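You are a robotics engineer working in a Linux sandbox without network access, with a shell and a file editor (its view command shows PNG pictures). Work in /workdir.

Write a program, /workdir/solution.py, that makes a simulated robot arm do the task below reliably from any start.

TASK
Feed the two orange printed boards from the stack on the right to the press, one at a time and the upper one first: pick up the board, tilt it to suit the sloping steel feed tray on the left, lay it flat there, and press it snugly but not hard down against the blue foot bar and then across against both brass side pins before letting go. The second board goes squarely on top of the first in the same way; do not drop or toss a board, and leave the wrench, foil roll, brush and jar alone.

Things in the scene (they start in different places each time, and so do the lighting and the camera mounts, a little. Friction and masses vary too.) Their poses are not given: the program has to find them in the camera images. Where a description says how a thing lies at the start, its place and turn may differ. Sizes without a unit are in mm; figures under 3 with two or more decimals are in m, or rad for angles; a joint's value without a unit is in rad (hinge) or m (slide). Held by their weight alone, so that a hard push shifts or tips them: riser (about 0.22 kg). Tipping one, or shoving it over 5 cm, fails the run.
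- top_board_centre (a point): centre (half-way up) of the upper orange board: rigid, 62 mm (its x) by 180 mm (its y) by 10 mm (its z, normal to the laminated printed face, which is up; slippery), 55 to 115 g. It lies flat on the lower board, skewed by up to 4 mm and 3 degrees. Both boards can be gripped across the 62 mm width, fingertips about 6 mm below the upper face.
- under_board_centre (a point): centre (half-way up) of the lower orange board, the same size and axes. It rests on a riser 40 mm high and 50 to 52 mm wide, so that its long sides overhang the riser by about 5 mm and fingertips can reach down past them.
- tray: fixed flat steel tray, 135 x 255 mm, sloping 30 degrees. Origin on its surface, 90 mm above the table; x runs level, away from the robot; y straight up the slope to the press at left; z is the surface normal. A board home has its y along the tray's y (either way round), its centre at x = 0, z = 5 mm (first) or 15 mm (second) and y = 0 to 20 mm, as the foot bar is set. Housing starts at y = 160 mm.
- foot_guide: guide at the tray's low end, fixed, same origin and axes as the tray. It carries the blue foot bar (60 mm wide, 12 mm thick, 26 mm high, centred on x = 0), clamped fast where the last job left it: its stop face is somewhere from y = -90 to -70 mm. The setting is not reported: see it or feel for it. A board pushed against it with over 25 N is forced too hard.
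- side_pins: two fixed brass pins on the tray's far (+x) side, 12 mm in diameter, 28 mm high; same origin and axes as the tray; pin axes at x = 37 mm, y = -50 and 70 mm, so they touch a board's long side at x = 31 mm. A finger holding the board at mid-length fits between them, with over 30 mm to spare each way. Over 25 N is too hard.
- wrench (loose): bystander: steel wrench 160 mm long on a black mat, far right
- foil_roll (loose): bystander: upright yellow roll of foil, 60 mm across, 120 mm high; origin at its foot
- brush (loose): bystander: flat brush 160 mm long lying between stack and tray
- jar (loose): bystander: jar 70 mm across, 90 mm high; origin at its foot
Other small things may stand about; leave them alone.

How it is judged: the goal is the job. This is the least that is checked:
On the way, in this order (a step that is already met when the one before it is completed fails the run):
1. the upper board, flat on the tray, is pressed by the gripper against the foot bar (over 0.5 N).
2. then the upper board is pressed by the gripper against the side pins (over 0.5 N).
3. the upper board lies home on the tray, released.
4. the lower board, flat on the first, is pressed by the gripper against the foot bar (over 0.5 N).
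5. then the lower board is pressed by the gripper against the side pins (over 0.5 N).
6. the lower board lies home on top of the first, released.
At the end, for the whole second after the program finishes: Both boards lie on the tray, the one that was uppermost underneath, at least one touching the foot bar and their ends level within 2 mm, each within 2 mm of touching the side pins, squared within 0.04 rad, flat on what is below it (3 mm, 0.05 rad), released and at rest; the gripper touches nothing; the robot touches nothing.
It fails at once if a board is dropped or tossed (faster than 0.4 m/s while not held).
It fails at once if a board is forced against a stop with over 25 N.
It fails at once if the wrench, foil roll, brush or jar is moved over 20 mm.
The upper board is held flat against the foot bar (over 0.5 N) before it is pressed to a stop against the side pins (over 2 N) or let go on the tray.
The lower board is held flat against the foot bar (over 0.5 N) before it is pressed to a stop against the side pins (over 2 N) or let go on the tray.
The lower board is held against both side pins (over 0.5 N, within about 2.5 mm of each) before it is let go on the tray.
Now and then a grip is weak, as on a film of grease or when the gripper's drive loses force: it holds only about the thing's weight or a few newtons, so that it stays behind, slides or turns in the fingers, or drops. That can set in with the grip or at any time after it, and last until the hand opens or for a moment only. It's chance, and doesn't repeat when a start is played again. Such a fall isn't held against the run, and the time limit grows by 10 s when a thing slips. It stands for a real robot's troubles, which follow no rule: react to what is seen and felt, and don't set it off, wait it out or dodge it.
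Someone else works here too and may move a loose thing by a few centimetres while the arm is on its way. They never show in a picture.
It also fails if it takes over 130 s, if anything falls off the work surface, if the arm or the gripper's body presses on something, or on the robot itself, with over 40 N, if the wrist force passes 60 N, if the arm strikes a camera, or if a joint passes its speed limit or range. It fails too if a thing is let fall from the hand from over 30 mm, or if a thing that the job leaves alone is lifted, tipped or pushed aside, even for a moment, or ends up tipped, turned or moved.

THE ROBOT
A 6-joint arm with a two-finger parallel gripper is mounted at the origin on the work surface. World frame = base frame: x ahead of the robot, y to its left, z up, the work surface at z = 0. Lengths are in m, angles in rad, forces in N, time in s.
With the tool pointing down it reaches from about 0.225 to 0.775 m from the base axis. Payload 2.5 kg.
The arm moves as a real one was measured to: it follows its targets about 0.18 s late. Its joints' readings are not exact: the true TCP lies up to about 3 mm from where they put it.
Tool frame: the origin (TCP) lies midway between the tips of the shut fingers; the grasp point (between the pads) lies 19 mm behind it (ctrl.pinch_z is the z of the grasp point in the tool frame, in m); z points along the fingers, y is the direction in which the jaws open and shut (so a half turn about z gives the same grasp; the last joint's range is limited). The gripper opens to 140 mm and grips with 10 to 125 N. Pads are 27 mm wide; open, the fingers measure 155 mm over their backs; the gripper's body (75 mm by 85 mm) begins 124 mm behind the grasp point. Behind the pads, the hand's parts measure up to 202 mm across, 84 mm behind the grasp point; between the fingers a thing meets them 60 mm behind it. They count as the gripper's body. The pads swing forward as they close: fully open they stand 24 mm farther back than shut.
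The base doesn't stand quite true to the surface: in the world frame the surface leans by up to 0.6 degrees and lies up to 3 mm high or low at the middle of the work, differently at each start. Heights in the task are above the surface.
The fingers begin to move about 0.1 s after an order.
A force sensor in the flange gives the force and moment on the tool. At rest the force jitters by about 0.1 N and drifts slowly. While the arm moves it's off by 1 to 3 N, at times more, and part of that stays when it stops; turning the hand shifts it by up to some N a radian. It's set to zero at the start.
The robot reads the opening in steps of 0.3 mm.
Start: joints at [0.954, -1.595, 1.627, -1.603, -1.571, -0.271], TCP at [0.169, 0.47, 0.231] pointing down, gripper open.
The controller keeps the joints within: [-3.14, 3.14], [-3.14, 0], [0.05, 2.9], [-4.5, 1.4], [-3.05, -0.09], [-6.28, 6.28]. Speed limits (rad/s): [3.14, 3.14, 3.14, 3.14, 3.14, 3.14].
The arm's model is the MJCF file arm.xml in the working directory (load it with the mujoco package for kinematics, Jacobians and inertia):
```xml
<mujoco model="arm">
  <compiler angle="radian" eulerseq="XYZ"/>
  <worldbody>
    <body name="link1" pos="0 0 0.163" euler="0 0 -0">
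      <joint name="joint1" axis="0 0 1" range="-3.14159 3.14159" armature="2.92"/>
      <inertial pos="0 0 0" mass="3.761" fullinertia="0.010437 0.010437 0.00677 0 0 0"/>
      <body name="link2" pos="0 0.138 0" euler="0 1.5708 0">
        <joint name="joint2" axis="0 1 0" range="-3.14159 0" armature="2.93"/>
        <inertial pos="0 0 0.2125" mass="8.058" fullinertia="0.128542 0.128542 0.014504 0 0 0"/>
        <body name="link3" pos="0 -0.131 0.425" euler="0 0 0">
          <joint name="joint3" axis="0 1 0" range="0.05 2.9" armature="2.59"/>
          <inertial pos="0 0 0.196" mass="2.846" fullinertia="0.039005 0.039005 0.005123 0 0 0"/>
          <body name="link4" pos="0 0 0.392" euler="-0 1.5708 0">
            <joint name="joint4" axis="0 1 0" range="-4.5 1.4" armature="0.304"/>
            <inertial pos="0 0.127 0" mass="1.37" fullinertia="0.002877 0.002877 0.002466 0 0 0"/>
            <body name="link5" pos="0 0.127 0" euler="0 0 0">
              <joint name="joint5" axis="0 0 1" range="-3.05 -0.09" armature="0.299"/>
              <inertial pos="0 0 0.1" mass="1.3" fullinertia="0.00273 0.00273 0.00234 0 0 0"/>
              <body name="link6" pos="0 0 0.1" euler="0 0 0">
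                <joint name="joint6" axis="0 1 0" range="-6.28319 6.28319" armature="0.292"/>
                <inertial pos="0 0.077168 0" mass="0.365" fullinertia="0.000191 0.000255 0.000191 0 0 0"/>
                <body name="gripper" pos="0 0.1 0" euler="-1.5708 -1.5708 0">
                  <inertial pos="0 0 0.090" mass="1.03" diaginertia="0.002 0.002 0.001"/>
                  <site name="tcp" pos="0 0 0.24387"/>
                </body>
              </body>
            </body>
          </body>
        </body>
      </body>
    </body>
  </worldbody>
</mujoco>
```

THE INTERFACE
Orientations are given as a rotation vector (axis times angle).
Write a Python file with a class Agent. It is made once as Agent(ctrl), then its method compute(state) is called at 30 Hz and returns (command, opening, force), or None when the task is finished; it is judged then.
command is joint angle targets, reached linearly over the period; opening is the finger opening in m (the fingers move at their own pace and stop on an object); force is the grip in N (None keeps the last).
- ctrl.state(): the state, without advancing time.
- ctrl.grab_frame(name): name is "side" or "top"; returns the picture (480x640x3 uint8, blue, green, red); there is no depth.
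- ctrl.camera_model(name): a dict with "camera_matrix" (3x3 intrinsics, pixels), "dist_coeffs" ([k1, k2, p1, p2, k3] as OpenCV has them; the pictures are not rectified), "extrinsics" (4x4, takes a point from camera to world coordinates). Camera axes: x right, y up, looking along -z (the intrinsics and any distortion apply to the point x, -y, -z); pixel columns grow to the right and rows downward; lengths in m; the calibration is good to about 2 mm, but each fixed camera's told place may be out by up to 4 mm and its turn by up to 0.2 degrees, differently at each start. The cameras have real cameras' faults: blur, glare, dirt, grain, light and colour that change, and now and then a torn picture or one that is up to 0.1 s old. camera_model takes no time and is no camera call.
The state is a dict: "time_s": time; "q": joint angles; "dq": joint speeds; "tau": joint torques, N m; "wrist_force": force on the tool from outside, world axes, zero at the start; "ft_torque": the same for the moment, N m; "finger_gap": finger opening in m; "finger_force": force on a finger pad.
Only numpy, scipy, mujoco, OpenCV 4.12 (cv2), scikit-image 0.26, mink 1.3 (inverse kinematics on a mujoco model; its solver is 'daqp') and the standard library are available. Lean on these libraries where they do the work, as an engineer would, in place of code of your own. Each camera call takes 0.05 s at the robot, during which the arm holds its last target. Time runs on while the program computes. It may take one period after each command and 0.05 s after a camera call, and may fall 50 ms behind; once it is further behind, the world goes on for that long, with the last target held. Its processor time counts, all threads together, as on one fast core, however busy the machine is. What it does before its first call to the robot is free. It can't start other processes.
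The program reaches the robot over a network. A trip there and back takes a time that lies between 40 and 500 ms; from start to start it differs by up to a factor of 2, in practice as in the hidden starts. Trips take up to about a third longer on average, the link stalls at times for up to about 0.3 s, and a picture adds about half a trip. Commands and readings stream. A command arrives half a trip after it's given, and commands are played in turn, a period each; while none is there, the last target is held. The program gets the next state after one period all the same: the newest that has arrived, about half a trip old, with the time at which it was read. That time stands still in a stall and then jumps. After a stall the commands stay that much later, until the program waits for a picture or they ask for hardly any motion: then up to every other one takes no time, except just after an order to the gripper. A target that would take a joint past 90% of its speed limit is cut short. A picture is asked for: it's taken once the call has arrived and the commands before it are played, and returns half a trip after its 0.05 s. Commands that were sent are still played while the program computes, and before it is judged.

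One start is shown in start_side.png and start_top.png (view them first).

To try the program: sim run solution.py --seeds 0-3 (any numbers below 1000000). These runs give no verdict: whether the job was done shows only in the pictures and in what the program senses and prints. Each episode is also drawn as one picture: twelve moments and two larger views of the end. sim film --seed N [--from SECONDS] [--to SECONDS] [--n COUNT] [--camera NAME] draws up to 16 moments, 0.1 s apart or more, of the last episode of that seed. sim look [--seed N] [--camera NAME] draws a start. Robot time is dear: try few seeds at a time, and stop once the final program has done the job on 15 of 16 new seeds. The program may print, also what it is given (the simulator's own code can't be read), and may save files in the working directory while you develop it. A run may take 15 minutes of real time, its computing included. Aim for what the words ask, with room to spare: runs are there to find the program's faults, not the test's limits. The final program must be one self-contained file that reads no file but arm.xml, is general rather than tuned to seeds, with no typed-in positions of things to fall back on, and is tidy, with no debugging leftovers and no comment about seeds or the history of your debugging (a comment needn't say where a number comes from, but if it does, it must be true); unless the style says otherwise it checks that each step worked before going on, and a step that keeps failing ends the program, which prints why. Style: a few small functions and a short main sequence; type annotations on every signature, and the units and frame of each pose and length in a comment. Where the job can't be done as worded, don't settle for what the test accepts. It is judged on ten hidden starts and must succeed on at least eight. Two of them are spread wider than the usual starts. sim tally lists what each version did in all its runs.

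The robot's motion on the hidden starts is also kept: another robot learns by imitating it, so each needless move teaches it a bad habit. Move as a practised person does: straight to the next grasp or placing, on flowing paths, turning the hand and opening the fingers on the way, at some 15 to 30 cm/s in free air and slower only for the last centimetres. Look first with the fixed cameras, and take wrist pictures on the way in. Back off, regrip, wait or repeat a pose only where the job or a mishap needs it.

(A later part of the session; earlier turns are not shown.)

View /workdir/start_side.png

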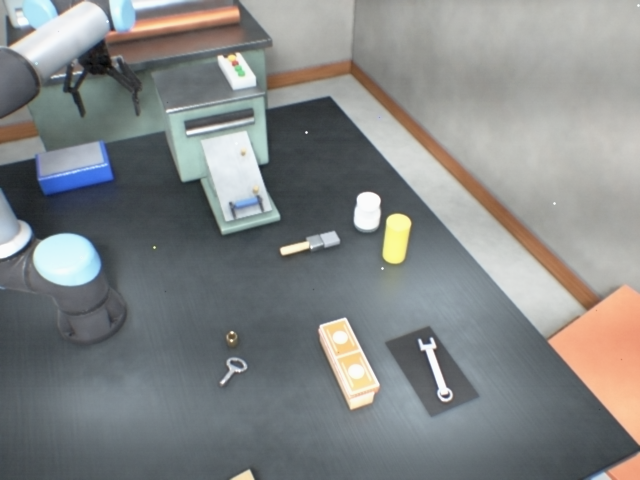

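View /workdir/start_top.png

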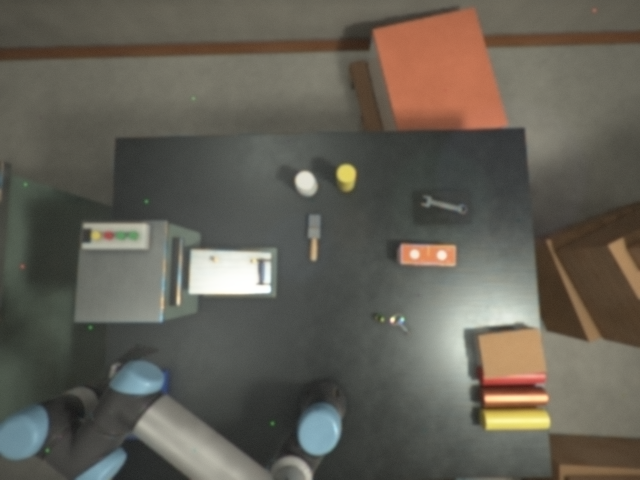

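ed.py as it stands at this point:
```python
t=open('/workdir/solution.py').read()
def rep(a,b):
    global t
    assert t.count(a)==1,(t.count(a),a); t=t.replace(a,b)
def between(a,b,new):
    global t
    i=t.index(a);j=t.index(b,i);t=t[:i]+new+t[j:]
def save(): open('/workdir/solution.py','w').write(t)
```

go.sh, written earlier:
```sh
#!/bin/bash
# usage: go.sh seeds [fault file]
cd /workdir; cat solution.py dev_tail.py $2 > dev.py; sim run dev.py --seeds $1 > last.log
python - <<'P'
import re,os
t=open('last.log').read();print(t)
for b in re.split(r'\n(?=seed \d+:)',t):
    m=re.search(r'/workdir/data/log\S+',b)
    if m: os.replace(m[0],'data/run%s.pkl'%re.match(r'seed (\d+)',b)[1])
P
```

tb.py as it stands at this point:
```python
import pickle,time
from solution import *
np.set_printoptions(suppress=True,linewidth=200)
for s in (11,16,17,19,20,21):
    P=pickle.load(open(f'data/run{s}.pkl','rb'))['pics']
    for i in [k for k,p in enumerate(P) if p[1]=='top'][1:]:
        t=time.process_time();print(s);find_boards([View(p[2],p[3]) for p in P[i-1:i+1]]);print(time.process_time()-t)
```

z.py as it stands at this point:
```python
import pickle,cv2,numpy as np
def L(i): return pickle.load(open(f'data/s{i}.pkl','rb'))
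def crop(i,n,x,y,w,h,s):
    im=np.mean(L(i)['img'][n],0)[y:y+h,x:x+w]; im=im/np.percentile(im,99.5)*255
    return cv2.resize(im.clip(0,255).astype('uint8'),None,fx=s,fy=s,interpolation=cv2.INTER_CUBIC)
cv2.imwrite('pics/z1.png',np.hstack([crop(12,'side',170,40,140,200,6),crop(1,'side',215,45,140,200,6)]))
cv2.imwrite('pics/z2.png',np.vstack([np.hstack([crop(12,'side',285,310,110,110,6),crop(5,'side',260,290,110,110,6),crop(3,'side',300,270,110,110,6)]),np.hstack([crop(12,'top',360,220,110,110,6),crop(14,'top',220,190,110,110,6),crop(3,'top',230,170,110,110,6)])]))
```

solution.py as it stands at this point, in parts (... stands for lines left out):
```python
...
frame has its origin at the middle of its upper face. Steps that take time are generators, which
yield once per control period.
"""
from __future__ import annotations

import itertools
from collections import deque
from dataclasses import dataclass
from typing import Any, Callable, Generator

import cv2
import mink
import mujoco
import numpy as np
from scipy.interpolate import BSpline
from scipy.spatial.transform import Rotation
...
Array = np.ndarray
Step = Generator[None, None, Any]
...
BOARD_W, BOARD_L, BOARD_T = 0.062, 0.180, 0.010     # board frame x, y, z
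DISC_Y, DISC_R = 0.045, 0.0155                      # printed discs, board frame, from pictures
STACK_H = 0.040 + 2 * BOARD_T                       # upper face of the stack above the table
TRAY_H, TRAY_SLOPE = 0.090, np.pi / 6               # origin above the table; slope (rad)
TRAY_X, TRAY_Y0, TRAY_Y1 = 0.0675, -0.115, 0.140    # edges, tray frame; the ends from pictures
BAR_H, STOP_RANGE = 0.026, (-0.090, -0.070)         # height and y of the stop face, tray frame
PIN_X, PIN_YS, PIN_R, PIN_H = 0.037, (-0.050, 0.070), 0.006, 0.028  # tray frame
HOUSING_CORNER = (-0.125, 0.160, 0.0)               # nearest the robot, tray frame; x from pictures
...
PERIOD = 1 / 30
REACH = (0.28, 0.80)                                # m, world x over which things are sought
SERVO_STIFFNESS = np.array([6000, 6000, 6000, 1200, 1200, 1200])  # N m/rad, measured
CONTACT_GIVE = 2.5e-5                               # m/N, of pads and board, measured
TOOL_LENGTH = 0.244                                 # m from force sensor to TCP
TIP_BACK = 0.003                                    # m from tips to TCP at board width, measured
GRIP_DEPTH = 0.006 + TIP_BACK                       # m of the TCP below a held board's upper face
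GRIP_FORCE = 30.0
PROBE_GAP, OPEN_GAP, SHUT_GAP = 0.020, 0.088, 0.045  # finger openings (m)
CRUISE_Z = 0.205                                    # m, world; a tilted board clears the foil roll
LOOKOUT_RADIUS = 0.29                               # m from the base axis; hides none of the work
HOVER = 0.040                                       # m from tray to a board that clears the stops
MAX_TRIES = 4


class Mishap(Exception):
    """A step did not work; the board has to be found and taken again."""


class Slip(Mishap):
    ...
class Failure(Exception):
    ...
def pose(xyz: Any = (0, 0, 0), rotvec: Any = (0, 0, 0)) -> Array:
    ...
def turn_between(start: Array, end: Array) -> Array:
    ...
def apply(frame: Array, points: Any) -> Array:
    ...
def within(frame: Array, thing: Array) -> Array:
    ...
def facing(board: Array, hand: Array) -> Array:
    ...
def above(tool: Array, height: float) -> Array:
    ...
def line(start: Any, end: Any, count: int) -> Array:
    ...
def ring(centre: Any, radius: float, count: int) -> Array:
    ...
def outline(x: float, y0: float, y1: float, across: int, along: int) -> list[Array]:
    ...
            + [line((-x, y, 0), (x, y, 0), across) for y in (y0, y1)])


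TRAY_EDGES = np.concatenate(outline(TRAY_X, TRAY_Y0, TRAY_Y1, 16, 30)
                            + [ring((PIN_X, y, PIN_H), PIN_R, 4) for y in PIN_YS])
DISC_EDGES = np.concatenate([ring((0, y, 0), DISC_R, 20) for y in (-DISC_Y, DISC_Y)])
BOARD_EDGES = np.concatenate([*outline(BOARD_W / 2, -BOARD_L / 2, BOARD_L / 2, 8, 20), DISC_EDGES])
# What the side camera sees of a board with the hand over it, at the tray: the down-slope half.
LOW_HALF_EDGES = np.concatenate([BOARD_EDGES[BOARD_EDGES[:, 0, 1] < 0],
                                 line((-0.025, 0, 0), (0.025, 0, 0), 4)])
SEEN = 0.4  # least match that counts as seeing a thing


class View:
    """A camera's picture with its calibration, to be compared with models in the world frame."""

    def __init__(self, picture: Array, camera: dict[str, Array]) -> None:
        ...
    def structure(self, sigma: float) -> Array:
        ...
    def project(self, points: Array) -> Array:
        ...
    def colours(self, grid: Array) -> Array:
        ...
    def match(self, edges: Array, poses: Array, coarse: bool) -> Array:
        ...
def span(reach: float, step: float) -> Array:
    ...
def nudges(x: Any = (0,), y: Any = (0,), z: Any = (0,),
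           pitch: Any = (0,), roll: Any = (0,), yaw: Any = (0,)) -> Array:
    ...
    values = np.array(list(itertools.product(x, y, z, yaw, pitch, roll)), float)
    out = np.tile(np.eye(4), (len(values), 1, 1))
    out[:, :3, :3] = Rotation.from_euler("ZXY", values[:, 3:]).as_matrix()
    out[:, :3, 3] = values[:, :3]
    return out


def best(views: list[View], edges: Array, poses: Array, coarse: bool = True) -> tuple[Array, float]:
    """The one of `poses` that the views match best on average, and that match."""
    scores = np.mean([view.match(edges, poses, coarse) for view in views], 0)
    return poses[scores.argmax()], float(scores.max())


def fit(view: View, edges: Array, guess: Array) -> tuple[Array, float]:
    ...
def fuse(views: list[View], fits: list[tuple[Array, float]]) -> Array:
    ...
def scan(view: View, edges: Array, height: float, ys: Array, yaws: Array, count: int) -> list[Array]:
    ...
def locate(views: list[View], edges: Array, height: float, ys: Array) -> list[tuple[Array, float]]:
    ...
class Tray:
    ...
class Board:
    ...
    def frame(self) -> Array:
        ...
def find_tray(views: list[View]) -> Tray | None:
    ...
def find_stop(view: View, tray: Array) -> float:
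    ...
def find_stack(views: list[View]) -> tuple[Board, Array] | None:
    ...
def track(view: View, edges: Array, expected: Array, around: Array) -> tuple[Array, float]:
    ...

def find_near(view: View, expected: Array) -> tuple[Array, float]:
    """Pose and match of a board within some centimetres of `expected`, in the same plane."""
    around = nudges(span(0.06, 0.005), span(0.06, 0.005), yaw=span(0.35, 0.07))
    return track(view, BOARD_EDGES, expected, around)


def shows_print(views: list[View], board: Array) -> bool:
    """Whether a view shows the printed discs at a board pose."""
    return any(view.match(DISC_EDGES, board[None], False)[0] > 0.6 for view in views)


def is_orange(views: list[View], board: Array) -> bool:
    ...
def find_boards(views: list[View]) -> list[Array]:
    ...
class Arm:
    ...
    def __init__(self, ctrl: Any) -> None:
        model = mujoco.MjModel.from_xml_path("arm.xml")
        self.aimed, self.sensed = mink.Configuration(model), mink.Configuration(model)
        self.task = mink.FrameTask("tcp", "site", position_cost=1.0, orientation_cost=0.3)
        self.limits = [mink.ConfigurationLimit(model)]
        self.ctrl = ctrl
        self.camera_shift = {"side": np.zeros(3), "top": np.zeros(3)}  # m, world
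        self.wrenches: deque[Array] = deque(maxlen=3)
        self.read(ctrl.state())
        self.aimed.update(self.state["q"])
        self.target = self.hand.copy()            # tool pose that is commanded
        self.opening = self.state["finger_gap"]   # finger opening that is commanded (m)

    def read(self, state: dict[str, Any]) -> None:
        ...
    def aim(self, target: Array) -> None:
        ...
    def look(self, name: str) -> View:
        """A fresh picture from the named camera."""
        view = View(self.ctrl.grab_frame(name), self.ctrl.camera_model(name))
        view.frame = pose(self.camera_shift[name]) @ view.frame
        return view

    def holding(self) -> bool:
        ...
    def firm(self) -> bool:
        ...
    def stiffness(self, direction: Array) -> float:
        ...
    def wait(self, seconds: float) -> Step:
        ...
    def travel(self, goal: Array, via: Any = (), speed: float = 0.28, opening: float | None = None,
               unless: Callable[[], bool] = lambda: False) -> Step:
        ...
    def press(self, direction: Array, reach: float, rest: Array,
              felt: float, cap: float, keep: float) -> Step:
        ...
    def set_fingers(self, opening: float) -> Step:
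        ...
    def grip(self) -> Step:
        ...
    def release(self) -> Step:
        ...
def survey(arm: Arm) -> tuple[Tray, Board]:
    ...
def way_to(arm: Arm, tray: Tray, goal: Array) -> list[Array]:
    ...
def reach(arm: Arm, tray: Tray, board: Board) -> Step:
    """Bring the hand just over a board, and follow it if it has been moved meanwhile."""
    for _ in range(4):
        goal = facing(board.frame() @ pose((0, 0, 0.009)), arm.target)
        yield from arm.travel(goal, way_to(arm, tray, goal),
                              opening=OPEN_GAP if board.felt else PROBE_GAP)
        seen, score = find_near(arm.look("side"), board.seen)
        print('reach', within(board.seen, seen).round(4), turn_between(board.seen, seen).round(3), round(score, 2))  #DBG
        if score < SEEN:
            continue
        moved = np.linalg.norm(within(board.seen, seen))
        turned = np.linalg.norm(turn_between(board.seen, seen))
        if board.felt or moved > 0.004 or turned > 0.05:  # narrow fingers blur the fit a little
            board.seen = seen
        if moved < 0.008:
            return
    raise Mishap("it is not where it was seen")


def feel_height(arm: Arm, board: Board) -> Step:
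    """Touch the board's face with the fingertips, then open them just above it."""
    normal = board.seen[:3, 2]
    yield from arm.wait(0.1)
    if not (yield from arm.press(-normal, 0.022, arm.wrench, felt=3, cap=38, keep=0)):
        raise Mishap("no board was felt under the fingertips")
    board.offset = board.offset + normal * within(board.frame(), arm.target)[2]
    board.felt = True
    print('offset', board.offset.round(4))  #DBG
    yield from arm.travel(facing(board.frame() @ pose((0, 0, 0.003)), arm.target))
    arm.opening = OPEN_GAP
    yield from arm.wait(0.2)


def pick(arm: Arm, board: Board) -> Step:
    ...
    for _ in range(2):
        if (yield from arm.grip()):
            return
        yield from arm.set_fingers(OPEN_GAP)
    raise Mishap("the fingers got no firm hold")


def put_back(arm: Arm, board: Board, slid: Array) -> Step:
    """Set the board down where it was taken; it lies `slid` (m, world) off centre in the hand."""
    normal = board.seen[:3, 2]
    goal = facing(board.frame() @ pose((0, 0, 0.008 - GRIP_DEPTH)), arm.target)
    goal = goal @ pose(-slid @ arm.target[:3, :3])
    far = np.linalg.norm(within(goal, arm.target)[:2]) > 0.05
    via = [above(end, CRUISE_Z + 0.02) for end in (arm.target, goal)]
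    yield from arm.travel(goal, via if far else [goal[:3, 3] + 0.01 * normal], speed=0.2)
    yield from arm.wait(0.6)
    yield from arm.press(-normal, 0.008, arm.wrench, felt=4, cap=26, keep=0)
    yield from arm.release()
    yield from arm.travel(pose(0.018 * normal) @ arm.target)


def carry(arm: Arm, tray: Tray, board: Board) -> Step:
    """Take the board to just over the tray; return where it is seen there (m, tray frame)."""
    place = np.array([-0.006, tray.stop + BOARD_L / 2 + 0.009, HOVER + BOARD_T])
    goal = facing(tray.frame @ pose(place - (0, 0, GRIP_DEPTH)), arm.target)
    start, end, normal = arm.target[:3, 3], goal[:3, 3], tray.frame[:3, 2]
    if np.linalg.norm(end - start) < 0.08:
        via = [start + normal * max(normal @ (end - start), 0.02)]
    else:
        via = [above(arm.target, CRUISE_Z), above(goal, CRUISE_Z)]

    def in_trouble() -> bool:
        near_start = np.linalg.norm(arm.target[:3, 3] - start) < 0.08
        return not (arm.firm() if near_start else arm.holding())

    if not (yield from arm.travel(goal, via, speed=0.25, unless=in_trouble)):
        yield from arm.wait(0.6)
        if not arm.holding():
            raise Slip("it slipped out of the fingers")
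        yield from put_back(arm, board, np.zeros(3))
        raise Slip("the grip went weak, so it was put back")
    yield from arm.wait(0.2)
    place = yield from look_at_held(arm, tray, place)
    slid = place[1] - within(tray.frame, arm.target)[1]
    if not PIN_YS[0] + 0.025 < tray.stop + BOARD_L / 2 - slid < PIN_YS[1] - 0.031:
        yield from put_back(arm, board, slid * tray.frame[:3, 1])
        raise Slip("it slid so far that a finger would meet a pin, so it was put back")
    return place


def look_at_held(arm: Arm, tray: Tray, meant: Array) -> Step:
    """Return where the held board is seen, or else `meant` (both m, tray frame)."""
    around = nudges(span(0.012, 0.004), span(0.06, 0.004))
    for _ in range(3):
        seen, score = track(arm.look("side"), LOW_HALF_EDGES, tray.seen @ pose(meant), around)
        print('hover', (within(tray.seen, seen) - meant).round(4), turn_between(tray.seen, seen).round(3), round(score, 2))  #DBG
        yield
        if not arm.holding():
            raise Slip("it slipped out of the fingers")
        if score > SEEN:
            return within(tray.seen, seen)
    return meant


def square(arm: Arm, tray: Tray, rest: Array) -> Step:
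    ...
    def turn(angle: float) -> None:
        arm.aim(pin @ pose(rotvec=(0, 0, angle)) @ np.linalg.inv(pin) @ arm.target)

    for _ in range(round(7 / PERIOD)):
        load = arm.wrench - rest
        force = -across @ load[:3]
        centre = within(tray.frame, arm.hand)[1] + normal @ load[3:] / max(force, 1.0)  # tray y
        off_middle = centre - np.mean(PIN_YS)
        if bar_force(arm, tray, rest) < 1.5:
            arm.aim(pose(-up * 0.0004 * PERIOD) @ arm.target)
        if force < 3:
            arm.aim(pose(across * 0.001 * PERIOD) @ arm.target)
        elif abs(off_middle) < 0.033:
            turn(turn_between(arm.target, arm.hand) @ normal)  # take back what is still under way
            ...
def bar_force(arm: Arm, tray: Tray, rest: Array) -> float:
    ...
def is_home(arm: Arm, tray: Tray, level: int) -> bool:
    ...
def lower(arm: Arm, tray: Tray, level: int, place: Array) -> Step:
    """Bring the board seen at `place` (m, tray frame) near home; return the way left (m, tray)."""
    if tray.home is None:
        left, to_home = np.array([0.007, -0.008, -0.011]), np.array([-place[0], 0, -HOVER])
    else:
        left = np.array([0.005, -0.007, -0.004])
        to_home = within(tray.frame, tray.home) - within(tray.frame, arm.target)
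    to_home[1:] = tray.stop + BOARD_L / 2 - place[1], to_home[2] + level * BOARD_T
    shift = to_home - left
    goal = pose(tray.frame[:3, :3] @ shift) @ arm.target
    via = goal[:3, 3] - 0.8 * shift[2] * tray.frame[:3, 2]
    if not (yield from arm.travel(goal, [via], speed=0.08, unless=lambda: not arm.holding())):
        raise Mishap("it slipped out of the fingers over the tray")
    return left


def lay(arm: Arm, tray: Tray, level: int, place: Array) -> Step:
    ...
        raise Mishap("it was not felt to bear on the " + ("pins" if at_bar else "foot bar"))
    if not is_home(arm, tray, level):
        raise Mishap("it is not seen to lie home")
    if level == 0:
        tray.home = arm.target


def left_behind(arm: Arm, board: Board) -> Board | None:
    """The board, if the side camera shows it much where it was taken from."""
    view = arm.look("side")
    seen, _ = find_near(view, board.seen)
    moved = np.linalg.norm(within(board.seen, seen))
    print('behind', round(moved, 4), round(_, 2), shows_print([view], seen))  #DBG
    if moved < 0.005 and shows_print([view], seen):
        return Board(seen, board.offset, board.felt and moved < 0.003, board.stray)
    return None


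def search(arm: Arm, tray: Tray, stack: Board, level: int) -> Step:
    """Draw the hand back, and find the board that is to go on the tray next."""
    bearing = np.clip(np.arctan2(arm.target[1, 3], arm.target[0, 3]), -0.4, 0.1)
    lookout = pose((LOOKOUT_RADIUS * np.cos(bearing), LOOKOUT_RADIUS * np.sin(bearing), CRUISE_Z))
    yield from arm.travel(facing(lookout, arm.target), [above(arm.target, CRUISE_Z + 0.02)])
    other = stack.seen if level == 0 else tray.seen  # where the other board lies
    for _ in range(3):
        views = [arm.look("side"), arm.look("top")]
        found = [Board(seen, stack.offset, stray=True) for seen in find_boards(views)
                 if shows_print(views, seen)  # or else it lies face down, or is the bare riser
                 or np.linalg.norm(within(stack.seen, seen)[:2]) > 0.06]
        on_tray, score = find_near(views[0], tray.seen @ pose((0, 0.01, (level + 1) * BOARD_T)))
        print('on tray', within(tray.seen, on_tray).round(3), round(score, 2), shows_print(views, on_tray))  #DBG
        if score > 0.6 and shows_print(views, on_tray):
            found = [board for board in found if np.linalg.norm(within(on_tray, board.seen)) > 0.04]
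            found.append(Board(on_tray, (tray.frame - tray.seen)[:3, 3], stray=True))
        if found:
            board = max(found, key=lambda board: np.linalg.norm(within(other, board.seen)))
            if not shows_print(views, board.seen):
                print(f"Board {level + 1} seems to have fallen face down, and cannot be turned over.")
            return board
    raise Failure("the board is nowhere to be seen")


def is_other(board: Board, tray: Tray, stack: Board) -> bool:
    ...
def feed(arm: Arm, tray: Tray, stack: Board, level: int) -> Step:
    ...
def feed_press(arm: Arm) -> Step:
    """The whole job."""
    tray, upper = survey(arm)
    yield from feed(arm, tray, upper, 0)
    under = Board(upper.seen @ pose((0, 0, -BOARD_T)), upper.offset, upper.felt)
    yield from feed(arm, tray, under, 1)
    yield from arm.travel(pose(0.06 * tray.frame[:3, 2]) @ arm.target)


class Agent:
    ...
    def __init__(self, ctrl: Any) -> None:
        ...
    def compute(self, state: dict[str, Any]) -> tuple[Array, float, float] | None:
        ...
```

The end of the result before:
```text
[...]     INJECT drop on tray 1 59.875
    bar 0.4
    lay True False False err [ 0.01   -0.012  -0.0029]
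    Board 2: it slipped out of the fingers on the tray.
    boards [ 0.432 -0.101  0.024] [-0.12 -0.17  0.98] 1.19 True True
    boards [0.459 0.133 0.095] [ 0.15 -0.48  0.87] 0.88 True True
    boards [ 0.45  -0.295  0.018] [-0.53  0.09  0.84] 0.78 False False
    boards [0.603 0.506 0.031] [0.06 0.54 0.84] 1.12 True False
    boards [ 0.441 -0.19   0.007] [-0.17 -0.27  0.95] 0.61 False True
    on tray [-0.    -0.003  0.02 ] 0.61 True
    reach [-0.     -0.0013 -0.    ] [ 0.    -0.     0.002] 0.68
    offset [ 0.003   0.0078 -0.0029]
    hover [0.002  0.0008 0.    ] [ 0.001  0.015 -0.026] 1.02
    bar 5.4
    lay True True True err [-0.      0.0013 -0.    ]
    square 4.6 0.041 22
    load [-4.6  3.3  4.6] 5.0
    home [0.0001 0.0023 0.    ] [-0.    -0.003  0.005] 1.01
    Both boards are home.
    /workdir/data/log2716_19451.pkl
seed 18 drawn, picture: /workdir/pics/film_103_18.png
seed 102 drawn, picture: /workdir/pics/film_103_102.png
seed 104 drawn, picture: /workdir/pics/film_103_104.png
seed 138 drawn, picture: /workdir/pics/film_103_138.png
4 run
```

```bash
cd /workdir; python - <<'E'
import pickle,cv2,numpy as np
z=lambda im,x,y:cv2.resize(im[y:y+160,x:x+130],None,fx=3,fy=3,interpolation=cv2.INTER_CUBIC)
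R=[]
for s,(x,y) in ((138,(280,250)),(104,(300,220))):
    P=pickle.load(open(f'data/run{s}.pkl','rb'))['pics'];i=[k for k,p in enumerate(P) if p[1]=='top'][1]
    R.append(np.hstack([z(P[0][2],x,y),z(P[2][2],x,y),z(P[4][2],x,y),z(P[i-1][2],220,80),z(P[i][2],170,150)]))
cv2.imwrite('pics/z1.png',np.vstack(R))
E
cat > rt.py <<'E'
import pickle,io,contextlib
from solution import *
for s in (138,104,102,14,8,5,3,6,16):
    P=pickle.load(open(f'data/run{s}.pkl','rb'))['pics'];V=[View(p[2],p[3]) for p in P[:6]]
    with contextlib.redirect_stdout(io.StringIO()):b=find_stack(V[:2])[0]
    v=V[{138:4,104:4,102:3}.get(s,2)];o=[]
    for E in (BOARD_EDGES,LOW_HALF_EDGES):
        st=best([v],E,b.seen@nudges(span(.002,.001),span(.002,.001)),False)[1]
        N=nudges(span(0.06, 0.005), span(0.06, 0.005), yaw=span(0.35, 0.07));N=N[np.linalg.norm(N[:,:2,3],axis=1)>.02]
        f=fit(v,E,best([v],E[::2],b.seen@N)[0])[1]
        mv=[best([v],E,b.seen@pose((.025*np.cos(a),.025*np.sin(a),0))@nudges(span(.002,.001),span(.002,.001)),False)[1] for a in np.arange(8)*np.pi/4]
        o.append(f'stay {st:.2f} false {f:.2f} moved max {max(mv):.2f}')
    print(s,*o,sep=' | ')
E
python rt.py
```

View /workdir/pics/z1.png

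```text
138 | stay 0.61 false 0.40 moved max 0.43 | stay 0.94 false 0.64 moved max 0.58
104 | stay 0.40 false 0.44 moved max 0.38 | stay 0.60 false 0.62 moved max 0.48
102 | stay 0.88 false 0.56 moved max 0.41 | stay 1.16 false 0.66 moved max 0.54
14 | stay 0.70 false 0.49 moved max 0.50 | stay 1.00 false 0.64 moved max 0.60
8 | stay 0.72 false 0.47 moved max 0.45 | stay 1.13 false 0.57 moved max 0.50
5 | stay 0.84 false 0.54 moved max 0.51 | stay 1.24 false 0.70 moved max 0.66
3 | stay 0.69 false 0.52 moved max 0.49 | stay 0.99 false 0.66 moved max 0.64
6 | stay 0.79 false 0.43 moved max 0.37 | stay 1.19 false 0.59 moved max 0.48
16 | stay 0.80 false 0.44 moved max 0.36 | stay 1.04 false 0.59 moved max 0.49
```

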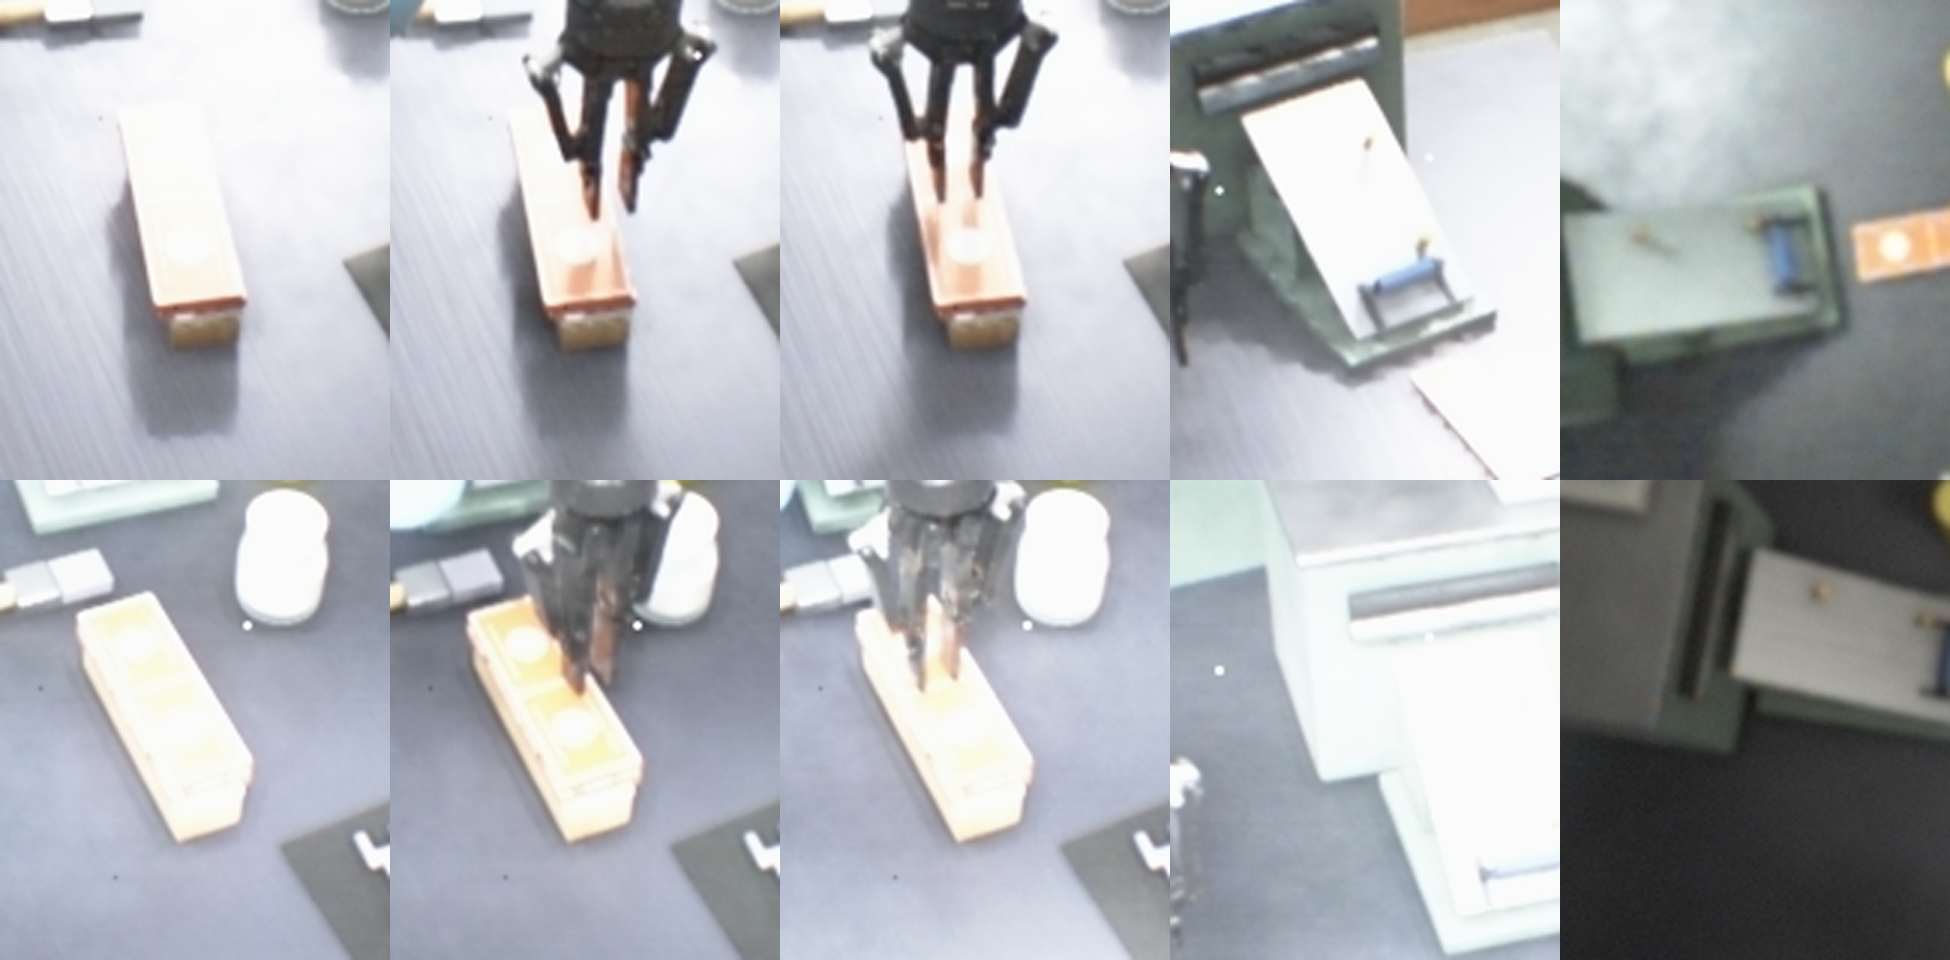

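```bash
cd /workdir; cat > e8.py <<'E'
from ed import *
rep("# What the side camera sees of a board with the hand over it, at the tray: the down-slope half.","# What the side camera sees of a board with the hand over it: the half towards -y.")
import ed
ed.t=ed.t.replace("LOW_HALF_EDGES","HALF_EDGES").replace("""HALF_EDGES = np.concatenate([BOARD_EDGES[BOARD_EDGES[:, 0, 1] < 0],
                                 line""","""HALF_EDGES = np.concatenate([BOARD_EDGES[BOARD_EDGES[:, 0, 1] < 0],
                             line""")
rep('''    around = nudges(span(0.06, 0.005), span(0.06, 0.005), yaw=span(0.35, 0.07))
    return track(view, BOARD_EDGES, expected, around)
''','''    return track(view, BOARD_EDGES, expected, NEARBY)


def moved_to(view: View, expected: Array) -> Array | None:
    """New pose of a board under the hand, if it clearly no longer lies at `expected`."""
    jitter = nudges(span(0.002, 0.001), span(0.002, 0.001))
    _, stayed = best([view], HALF_EDGES, expected @ jitter, coarse=False)
    seen, score = fit(view, HALF_EDGES, best([view], HALF_EDGES, expected @ NEARBY)[0])
    print('reach', within(expected, seen).round(4), turn_between(expected, seen).round(3), round(score, 2), round(stayed, 2))  #DBG
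    return seen if score > max(0.7, 1.3 * stayed) else None
''')
rep('''def best(views''','''NEARBY = nudges(span(0.06, 0.005), span(0.06, 0.005), yaw=span(0.35, 0.07))


def best(views''')
between('''        seen, score = find_near(arm.look("side"), board.seen)
        print('reach''','def feel_height','''        seen = moved_to(arm.look("side"), board.seen)
        if seen is None:
            return
        shift, board.seen = np.linalg.norm(within(board.seen, seen)), seen
        if shift < 0.008:
            return
    raise Mishap("it does not keep still")


''')
rep('''        self.wrenches: deque''','''        self.views: dict[str, View] = {}          # the latest from each camera
        self.wrenches: deque''')
rep('''        view = View(self.ctrl.grab_frame(name)''','''        view = self.views[name] = View(self.ctrl.grab_frame(name)''')
rep('''    under = Board(upper.seen @ pose((0, 0, -BOARD_T)), upper.offset, upper.felt)
    yield from feed(arm, tray, under, 1)
''','''    yield from feed(arm, tray, uncovered(arm.views["side"], upper), 1)
''')
rep('''def shows_print(''','''def uncovered(view: View, upper: Board) -> Board:
    """The board that lay under `upper`, which the side view now shows."""
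    expected = upper.seen @ pose((0, 0, -BOARD_T))
    seen, score = find_near(view, expected)
    print('under', within(expected, seen).round(4), turn_between(expected, seen).round(3), round(score, 2))  #DBG
    return Board(seen if score > 0.7 else expected, upper.offset, upper.felt)


def shows_print(''')
between('''    moved = np.linalg.norm(within(board.seen, seen))
    print('behind''','def search','''    x, y, _ = np.abs(within(board.seen, seen))  # closing fingers may have pushed it along x
    print('behind', round(x, 4), round(y, 4), shows_print([view], seen))  #DBG
    return replace(board, seen=seen) if x < 0.01 and y < 0.004 and shows_print([view], seen) else None


''')
rep("import dataclass","import dataclass, replace")
rep('''        if not arm.holding():
            raise Slip("it slipped out of the fingers")
        yield from put_back(arm, board, np.zeros(3))''','''        if not arm.holding():
            near = np.linalg.norm((arm.target[:3, 3] - start)[:2]) < 0.1
            raise (Slip if near else Mishap)("it slipped out of the fingers")
        yield from put_back(arm, board, np.zeros(3))''')
rep('''        if not arm.holding():
            raise Slip("it slipped out of the fingers")
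        if score > SEEN:''','''        if score > 0.5:''')
rep("place = yield from look_at_held(arm, tray, place)","place = yield from holding_on(arm, look_at_held(arm, tray, place))")
rep('''def put_back(''','''def holding_on(arm: Arm, step: Step) -> Step:
    """Run a step and return its result, but break it off if the board leaves the fingers."""
    while arm.holding():
        try:
            next(step)
        except StopIteration as done:
            return done.value
        yield
    raise Mishap("it slipped out of the fingers at the tray")


def put_back(''')
rep('''    if not (yield from arm.travel(goal, [via], speed=0.08, unless=lambda: not arm.holding())):
        raise Mishap("it slipped out of the fingers over the tray")
''','''    yield from arm.travel(goal, [via], speed=0.08)
''')
between("def lay(","def left_behind",'''def press_home(arm: Arm, tray: Tray, level: int, place: Array) -> Step:
    """Lay the board seen at `place` (m, tray frame) flat and press it to the bar, then the pins.

    Returns whether the bar was felt and whether both pins were.
    """
    across, up, normal = tray.frame[:3, :3].T
    rest = arm.wrench
    left = yield from lower(arm, tray, level, place)
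    p0 = within(tray.frame, arm.target)  #DBG
    x, y, z = np.abs(left) + (0.010, 0.012, 0.014 if tray.home is None else 0.007)
    flat = yield from arm.press(-normal, z, rest, felt=9, cap=26, keep=1)
    if not flat and tray.home is None:
        raise Failure("the tray was not felt under the board")
    at_bar = yield from arm.press(-up, y, rest, felt=4, cap=14, keep=2.5)
    print('bar', round(bar_force(arm, tray, rest), 1))  #DBG
    at_bar = at_bar or bar_force(arm, tray, rest) > 1  # a weak grip slides at a lighter push
    at_pin = yield from arm.press(across, x, rest, felt=4.5, cap=16, keep=5)
    print('lay', flat, at_bar, at_pin, 'err', (within(tray.frame, arm.target) - p0 - left).round(4))  #DBG
    return at_bar, at_pin and (yield from square(arm, tray, rest))


def lay(arm: Arm, tray: Tray, level: int, place: Array) -> Step:
    """Press the board seen at `place` (m, tray frame) home, let go, and check the result."""
    at_bar, at_pins = yield from holding_on(arm, press_home(arm, tray, level, place))
    yield from arm.release()
    if not (at_bar and at_pins):
        raise Mishap("it was not felt to bear on " + ("both pins" if at_bar else "the foot bar"))
    if not is_home(arm, tray, level):
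        raise Mishap("it is not seen to lie home")
    if level == 0:
        tray.home = arm.target


''')
rep("MAX_TRIES = 4","MAX_TRIES = 5")
save()
E
python e8.py; cat > f_move.py <<'E'

_survey = survey
def survey(arm):
    t,b=_survey(arm); b.seen=b.seen@pose((.025,-.025,0),(0,0,.12)); return t,b
E
./go.sh 22,138 f_move.py | grep -v locate;  ./go.sh 18,104,114,153,156,158| grep -v locate
```

```text
seed 22: ran (56.51 s, 0.88 s of it while the program computed)
  peaks (forces smoothed over 0.04 s; joint_speed as a share of its limit): {'wrist_N': 20.07, 'joint_speed': 0.35}
  printed:
    reach [-0.0227  0.0263  0.    ] [ 0.    0.   -0.11] 1.09 -0.12
    reach [0.0005 0.0003 0.    ] [ 0.     0.    -0.006] 1.3 1.29
    offset [ 0.0003 -0.0006 -0.001 ]
    hover [-0.0038  0.0005  0.    ] [ 0.    -0.003  0.005] 0.6
    bar 5.2
    lay True True True err [-0.0008 -0.0028 -0.0015]
    square 5.7 0.040 25
    home [0.0003 0.0007 0.    ] [-0.001  0.025 -0.043] 0.76
    under [0.001  0.0027 0.    ] [ 0.     0.    -0.038] 1.53
    reach [-0.     -0.0012  0.    ] [0. 0. 0.] 1.44 1.43
    hover [-0.0025  0.0011  0.    ] [-0.001  0.013 -0.023] 0.8
    bar 5.2
    lay True True True err [ 0.0002 -0.0011 -0.    ]
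    square 5.8 0.043 22
    home [-0.     -0.0005 -0.    ] [-0.001  0.016 -0.028] 0.86
    Both boards are home.
    /workdir/data/log9417_19591.pkl
seed 138: ran (56.1 s, 0.92 s of it while the program computed)
  peaks (forces smoothed over 0.04 s; joint_speed as a share of its limit): {'wrist_N': 21.85, 'joint_speed': 0.27}
  printed:
    reach [-0.0232  0.0281  0.    ] [ 0.    0.   -0.13] 0.83 -0.13
    reach [ 0.0005 -0.0002  0.    ] [0.   0.   0.02] 1.01 1.0
    offset [ 0.0046  0.003  -0.0017]
    hover [-0.0067  0.0039 -0.    ] [ 0.002 -0.013  0.023] 0.71
    bar 7.2
    lay True True True err [-0.0009  0.0054 -0.0042]
    square 5.3 0.040 23
    home [-0.0001  0.0023 -0.    ] [ 0.    -0.001  0.002] 0.96
    under [0.0028 0.0015 0.    ] [0.    0.    0.038] 0.84
    reach [-0.     -0.0005  0.    ] [ 0.     0.    -0.006] 1.07 1.06
    hover [-0.0035 -0.0006  0.    ] [-0.001  0.008 -0.014] 0.89
    bar 5.6
    lay True True True err [-0.0004  0.0014 -0.0001]
    square 5.5 0.043 29
    home [ 0.      0.0005 -0.    ] [-0.002  0.01  -0.017] 1.06
    Both boards are home.
    /workdir/data/log9418_19587.pkl
seed 22 drawn, picture: /workdir/pics/film_105_22.png
seed 138 drawn, picture: /workdir/pics/film_105_138.png
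2 run

seed 18: ran (62.43 s, 0.82 s of it while the program computed)
  peaks (forces smoothed over 0.04 s; joint_speed as a share of its limit): {'wrist_N': 19.72, 'joint_speed': 0.31}
  printed:
    reach [ 0.001  -0.0005  0.    ] [ 0.     0.    -0.006] 0.6 0.59
    offset [ 0.0003 -0.0012  0.0016]
    hover [-0.0028 -0.0041  0.    ] [ 0.001  0.007 -0.012] 1.27
    bar 4.6
    lay True True True err [-0.0005 -0.0044  0.0042]
    square 9.4 0.040 0
    home [ 0.     -0.0018 -0.    ] [ 0.001  0.004 -0.007] 1.19
    under [-0.0023 -0.0026  0.    ] [0.    0.    0.046] 0.85
    reach [ 0.    -0.002  0.   ] [ 0.     0.    -0.012] 0.92 0.92
    hover [-0.003  -0.0047 -0.    ] [ 0.     0.003 -0.005] 1.24
    bar 6.6
    lay True True True err [-0.0001 -0.0047  0.    ]
    square 9.1 0.042 0
    home [-0.0002 -0.0022 -0.    ] [ 0.001  0.005 -0.009] 1.34
    Both boards are home.
    /workdir/data/log11462_19646.pkl
seed 104: ran (47.92 s, 0.86 s of it while the program computed)
  peaks (forces smoothed over 0.04 s; joint_speed as a share of its limit): {'wrist_N': 24.95, 'joint_speed': 0.25}
  printed:
    reach [0.0006 0.0012 0.    ] [ 0.    0.   -0.01] 0.83 0.82
    offset [-0.     -0.0008 -0.0016]
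    hover [-0.0088 -0.0055  0.    ] [ 0.002  0.012 -0.021] 1.13
    bar 6.1
    lay True True True err [-0.003  -0.0007  0.0054]
    square 4.3 0.039 25
    home [-0.001   0.0035  0.    ] [ 0.001  0.009 -0.016] 0.93
    under [-0.0018 -0.0025  0.    ] [ 0.  0. -0.] 0.84
    reach [-0.0002  0.0018  0.    ] [ 0.     0.    -0.002] 0.85 0.84
    hover [-0.009  -0.0042  0.    ] [ 0.001  0.007 -0.012] 0.95
    bar 5.1
    lay True True True err [-0.0001 -0.0004 -0.0012]
    square 8.8 0.041 0
    home [-0.0018  0.0026  0.    ] [-0.    -0.003  0.005] 1.14
    Both boards are home.
    /workdir/data/log11464_19642.pkl
seed 114: ran (48.28 s, 0.78 s of it while the program computed)
  peaks (forces smoothed over 0.04 s; joint_speed as a share of its limit): {'wrist_N': 24.37, 'joint_speed': 0.27}
  printed:
    reach [ 0.     -0.0005  0.    ] [0.    0.    0.006] 1.16 1.14
    offset [-0.0009 -0.0034  0.    ]
    hover [-0.0048  0.0012  0.    ] [ 0.001 -0.015  0.026] 1.04
    bar 4.4
    lay True True True err [-0.0026 -0.0034  0.0007]
    square 10.3 0.034 0
    home [ 0.0006 -0.0015  0.    ] [-0.001  0.006 -0.01 ] 1.08
    under [-0.0003  0.003   0.    ] [ 0.    0.   -0.05] 1.45
    reach [-0.0005 -0.001   0.    ] [0.    0.    0.002] 1.34 1.33
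    hover [-0.0035  0.0008  0.    ] [-0. -0.  0.] 1.13
    bar 5.3
    lay True True True err [ 0.     -0.0037  0.    ]
    square 10.3 0.030 0
    home [-0.002  -0.0022 -0.    ] [ 0.002 -0.019  0.033] 1.12
    Both boards are home.
    /workdir/data/log11463_19637.pkl
seed 153: ran (48.86 s, 0.86 s of it while the program computed)
  peaks (forces smoothed over 0.04 s; joint_speed as a share of its limit): {'wrist_N': 20.67, 'joint_speed': 0.29}
  printed:
    reach [-0.0005  0.      0.    ] [0. 0. 0.] 1.51 1.49
    offset [ 0.0009  0.0049 -0.0026]
    hover [ 0.001 -0.001  0.   ] [-0.001  0.007 -0.012] 1.1
    bar 6.2
    lay True True True err [ 0.0006 -0.0004 -0.    ]
    square 6.2 0.043 37
    home [0.0018 0.0005 0.    ] [-0.002  0.013 -0.023] 0.92
    under [ 0.0023 -0.0033  0.    ] [ 0.     0.    -0.034] 1.44
    reach [-0.0002 -0.      0.    ] [0.    0.    0.002] 1.38 1.38
    hover [-0.0005 -0.001   0.    ] [-0.001  0.006 -0.01 ] 0.94
    bar 5.1
    lay True True True err [-0.0004 -0.0012 -0.    ]
    square 6.0 0.041 40
    home [ 0.0012 -0.0001 -0.    ] [-0.002  0.015 -0.026] 1.01
    Both boards are home.
    /workdir/data/log11465_19636.pkl
seed 156: ran (66.55 s, 1.03 s of it while the program computed)
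  peaks (forces smoothed over 0.04 s; joint_speed as a share of its limit): {'wrist_N': 18.08, 'joint_speed': 0.39}
  printed:
    reach [ 0.0005 -0.      0.    ] [ 0.     0.    -0.008] 1.32 1.31
    offset [0.0017 0.0004 0.0005]
    Board 1: it slipped out of the fingers.
    behind 0.001 0.0002 True
    reach [-0. -0.  0.] [0.    0.    0.002] 1.17 1.17
    hover [0.0009 0.0027 0.    ] [ 0.002  0.01  -0.017] 1.1
    bar 5.0
    lay True True True err [-0.0001  0.0009 -0.0037]
    square 5.4 0.041 35
    home [-0.      0.0022 -0.    ] [-0.001 -0.005  0.009] 1.1
    under [ 0.0025 -0.0025  0.    ] [ 0.     0.    -0.028] 1.38
    reach [0.    0.001 0.   ] [0. 0. 0.] 1.22 1.22
    Board 2: it slipped out of the fingers.
    behind 0.0012 0.0005 True
    reach [-0.0003  0.0002  0.    ] [0.    0.    0.008] 1.15 1.15
    hover [0.0009 0.0024 0.    ] [ 0.001  0.007 -0.012] 1.17
    bar 5.2
    lay True True True err [-0.0003  0.001  -0.    ]
    square 5.4 0.043 29
    home [ 0.      0.0013 -0.    ] [-0.001 -0.005  0.009] 1.23
    Both boards are home.
    /workdir/data/log12880_19698.pkl
seed 158: ran (46.83 s, 0.92 s of it while the program computed)
  peaks (forces smoothed over 0.04 s; joint_speed as a share of its limit): {'wrist_N': 23.72, 'joint_speed': 0.27}
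  printed:
    reach [-0.     -0.0008  0.    ] [ 0.     0.    -0.002] 1.33 1.32
    offset [-0.0019  0.0003  0.0007]
    hover [-0.001  -0.0006  0.    ] [ 0.    -0.007  0.012] 1.17
    bar 4.4
    lay True True True err [-0.0005 -0.0015 -0.0011]
    square 9.8 0.013 0
    home [0. 0. 0.] [-0.     0.008 -0.014] 1.35
    under [-0.0002  0.0035  0.    ] [0.    0.    0.046] 1.6
    reach [ 0.     -0.0008  0.    ] [ 0.     0.    -0.006] 1.44 1.43
    Board 2: it slipped out of the fingers.
    behind 0.001 0.0002 True
    reach [ 0.0003 -0.0003  0.    ] [ 0.     0.    -0.002] 1.38 1.38
    hover [-0.0013  0.0001  0.    ] [ 0.    -0.008  0.014] 1.15
    bar 5.2
    lay True True True err [-0.0004 -0.001   0.    ]
    square 8.8 0.043 0
    home [-0.001  0.    -0.   ] [-0.     0.003 -0.005] 1.34
    Both boards are home.
    /workdir/data/log12883_19685.pkl
seed 18 drawn, picture: /workdir/pics/film_111_18.png
seed 104 drawn, picture: /workdir/pics/film_111_104.png
seed 114 drawn, picture: /workdir/pics/film_111_114.png
seed 153 drawn, picture: /workdir/pics/film_111_153.png
seed 156 drawn, picture: /workdir/pics/film_111_156.png
seed 158 drawn, picture: /workdir/pics/film_111_158.png
6 run
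```

```bash
cd /workdir; cat > e9.py <<'E'
from ed import *
rep("np.array([0.007, -0.008, -0.011])","np.array([0.007, -0.009, -0.011])")
rep("np.array([0.005, -0.007, -0.004])","np.array([0.005, -0.008, -0.004])")
rep("turn(turn_between(arm.target, arm.hand) @ normal)  # take back what is still under way","turn(0.7 * turn_between(arm.target, arm.hand) @ normal)  # most of the turn under way")
save()
E
python e9.py; cat > pk.py <<'E'
import pickle,sys,numpy as np
for s in sys.argv[1:]:
    D=pickle.load(open(f'data/run{s}.pkl','rb'));L=D['log'];R=D['tray'][:3,:3]
    F=np.array([l['wrist_force'] for l in L]);lay=np.array(['lay' in l['tag'] for l in L]);G=F[lay]@R
    P=np.array([l['T'][:3,3] for l in L])
    print(s,'stack',np.linalg.norm(F[~lay],axis=1).max().round(1),'pins',(-G[:,0]).max().round(1),'bar',G[:,1].max().round(1),'tray',G[:,2].max().round(1))
E
python pk.py 18 104 114 153 156 158 22 138
cat > f_rel.py <<'E'

def meas(arm,tray,level,n):
    home = tray.seen @ pose((0, tray.stop + BOARD_L / 2, (level + 1) * BOARD_T))
    v=View(np.mean([arm.ctrl.grab_frame('side') for _ in range(2)],0),arm.ctrl.camera_model('side'))
    E=np.concatenate([ring((0,-DISC_Y,0),DISC_R,40)])
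    g,_=best([v],E,home@nudges(span(.005,.0002),span(.007,.0002)),False);print('DISC',level,n,(within(home,g)[:2]*1000).round(1))
_lay=lay
def lay(arm,tray,level,place):
    r=Arm.release
    def rel(self):
        yield from self.wait(.5);meas(arm,tray,level,'held');yield from r(self);yield from self.wait(.6);meas(arm,tray,level,'free')
    Arm.release=rel
    try: yield from _lay(arm,tray,level,place)
    finally: Arm.release=r
E
./go.sh 23-24 f_rel.py | egrep "seed|DISC|Board|Both|Stop"
```

```text
18 stack 20.7 pins 11.0 bar 12.1 tray 14.3
104 stack 26.6 pins 9.1 bar 12.1 tray 18.9
114 stack 25.2 pins 12.0 bar 12.3 tray 20.7
153 stack 21.8 pins 11.4 bar 12.1 tray 17.9
156 stack 19.1 pins 9.4 bar 11.0 tray 11.8
158 stack 25.6 pins 12.0 bar 10.8 tray 16.2
22 stack 20.8 pins 10.4 bar 11.3 tray 18.9
138 stack 23.0 pins 11.0 bar 12.1 tray 19.6
seed 23: ran (64.36 s, 0.97 s of it while the program computed)
    Board 1: the grip went weak, so it was put back.
    DISC 0 held [-0.2  1.4]
    DISC 0 free [-0.2  1.4]
    DISC 1 held [0.2 1.6]
    DISC 1 free [0.  1.6]
    Both boards are home.
seed 24: ran (57.88 s, 0.9 s of it while the program computed)
    DISC 0 held [-0.2 -1.2]
    DISC 0 free [ 0.  -1.4]
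    DISC 1 held [ 0.2 -1.6]
    DISC 1 free [ 0.2 -1.4]
    Both boards are home.
seed 23 drawn, picture: /workdir/pics/film_113_23.png
seed 24 drawn, picture: /workdir/pics/film_113_24.png
```

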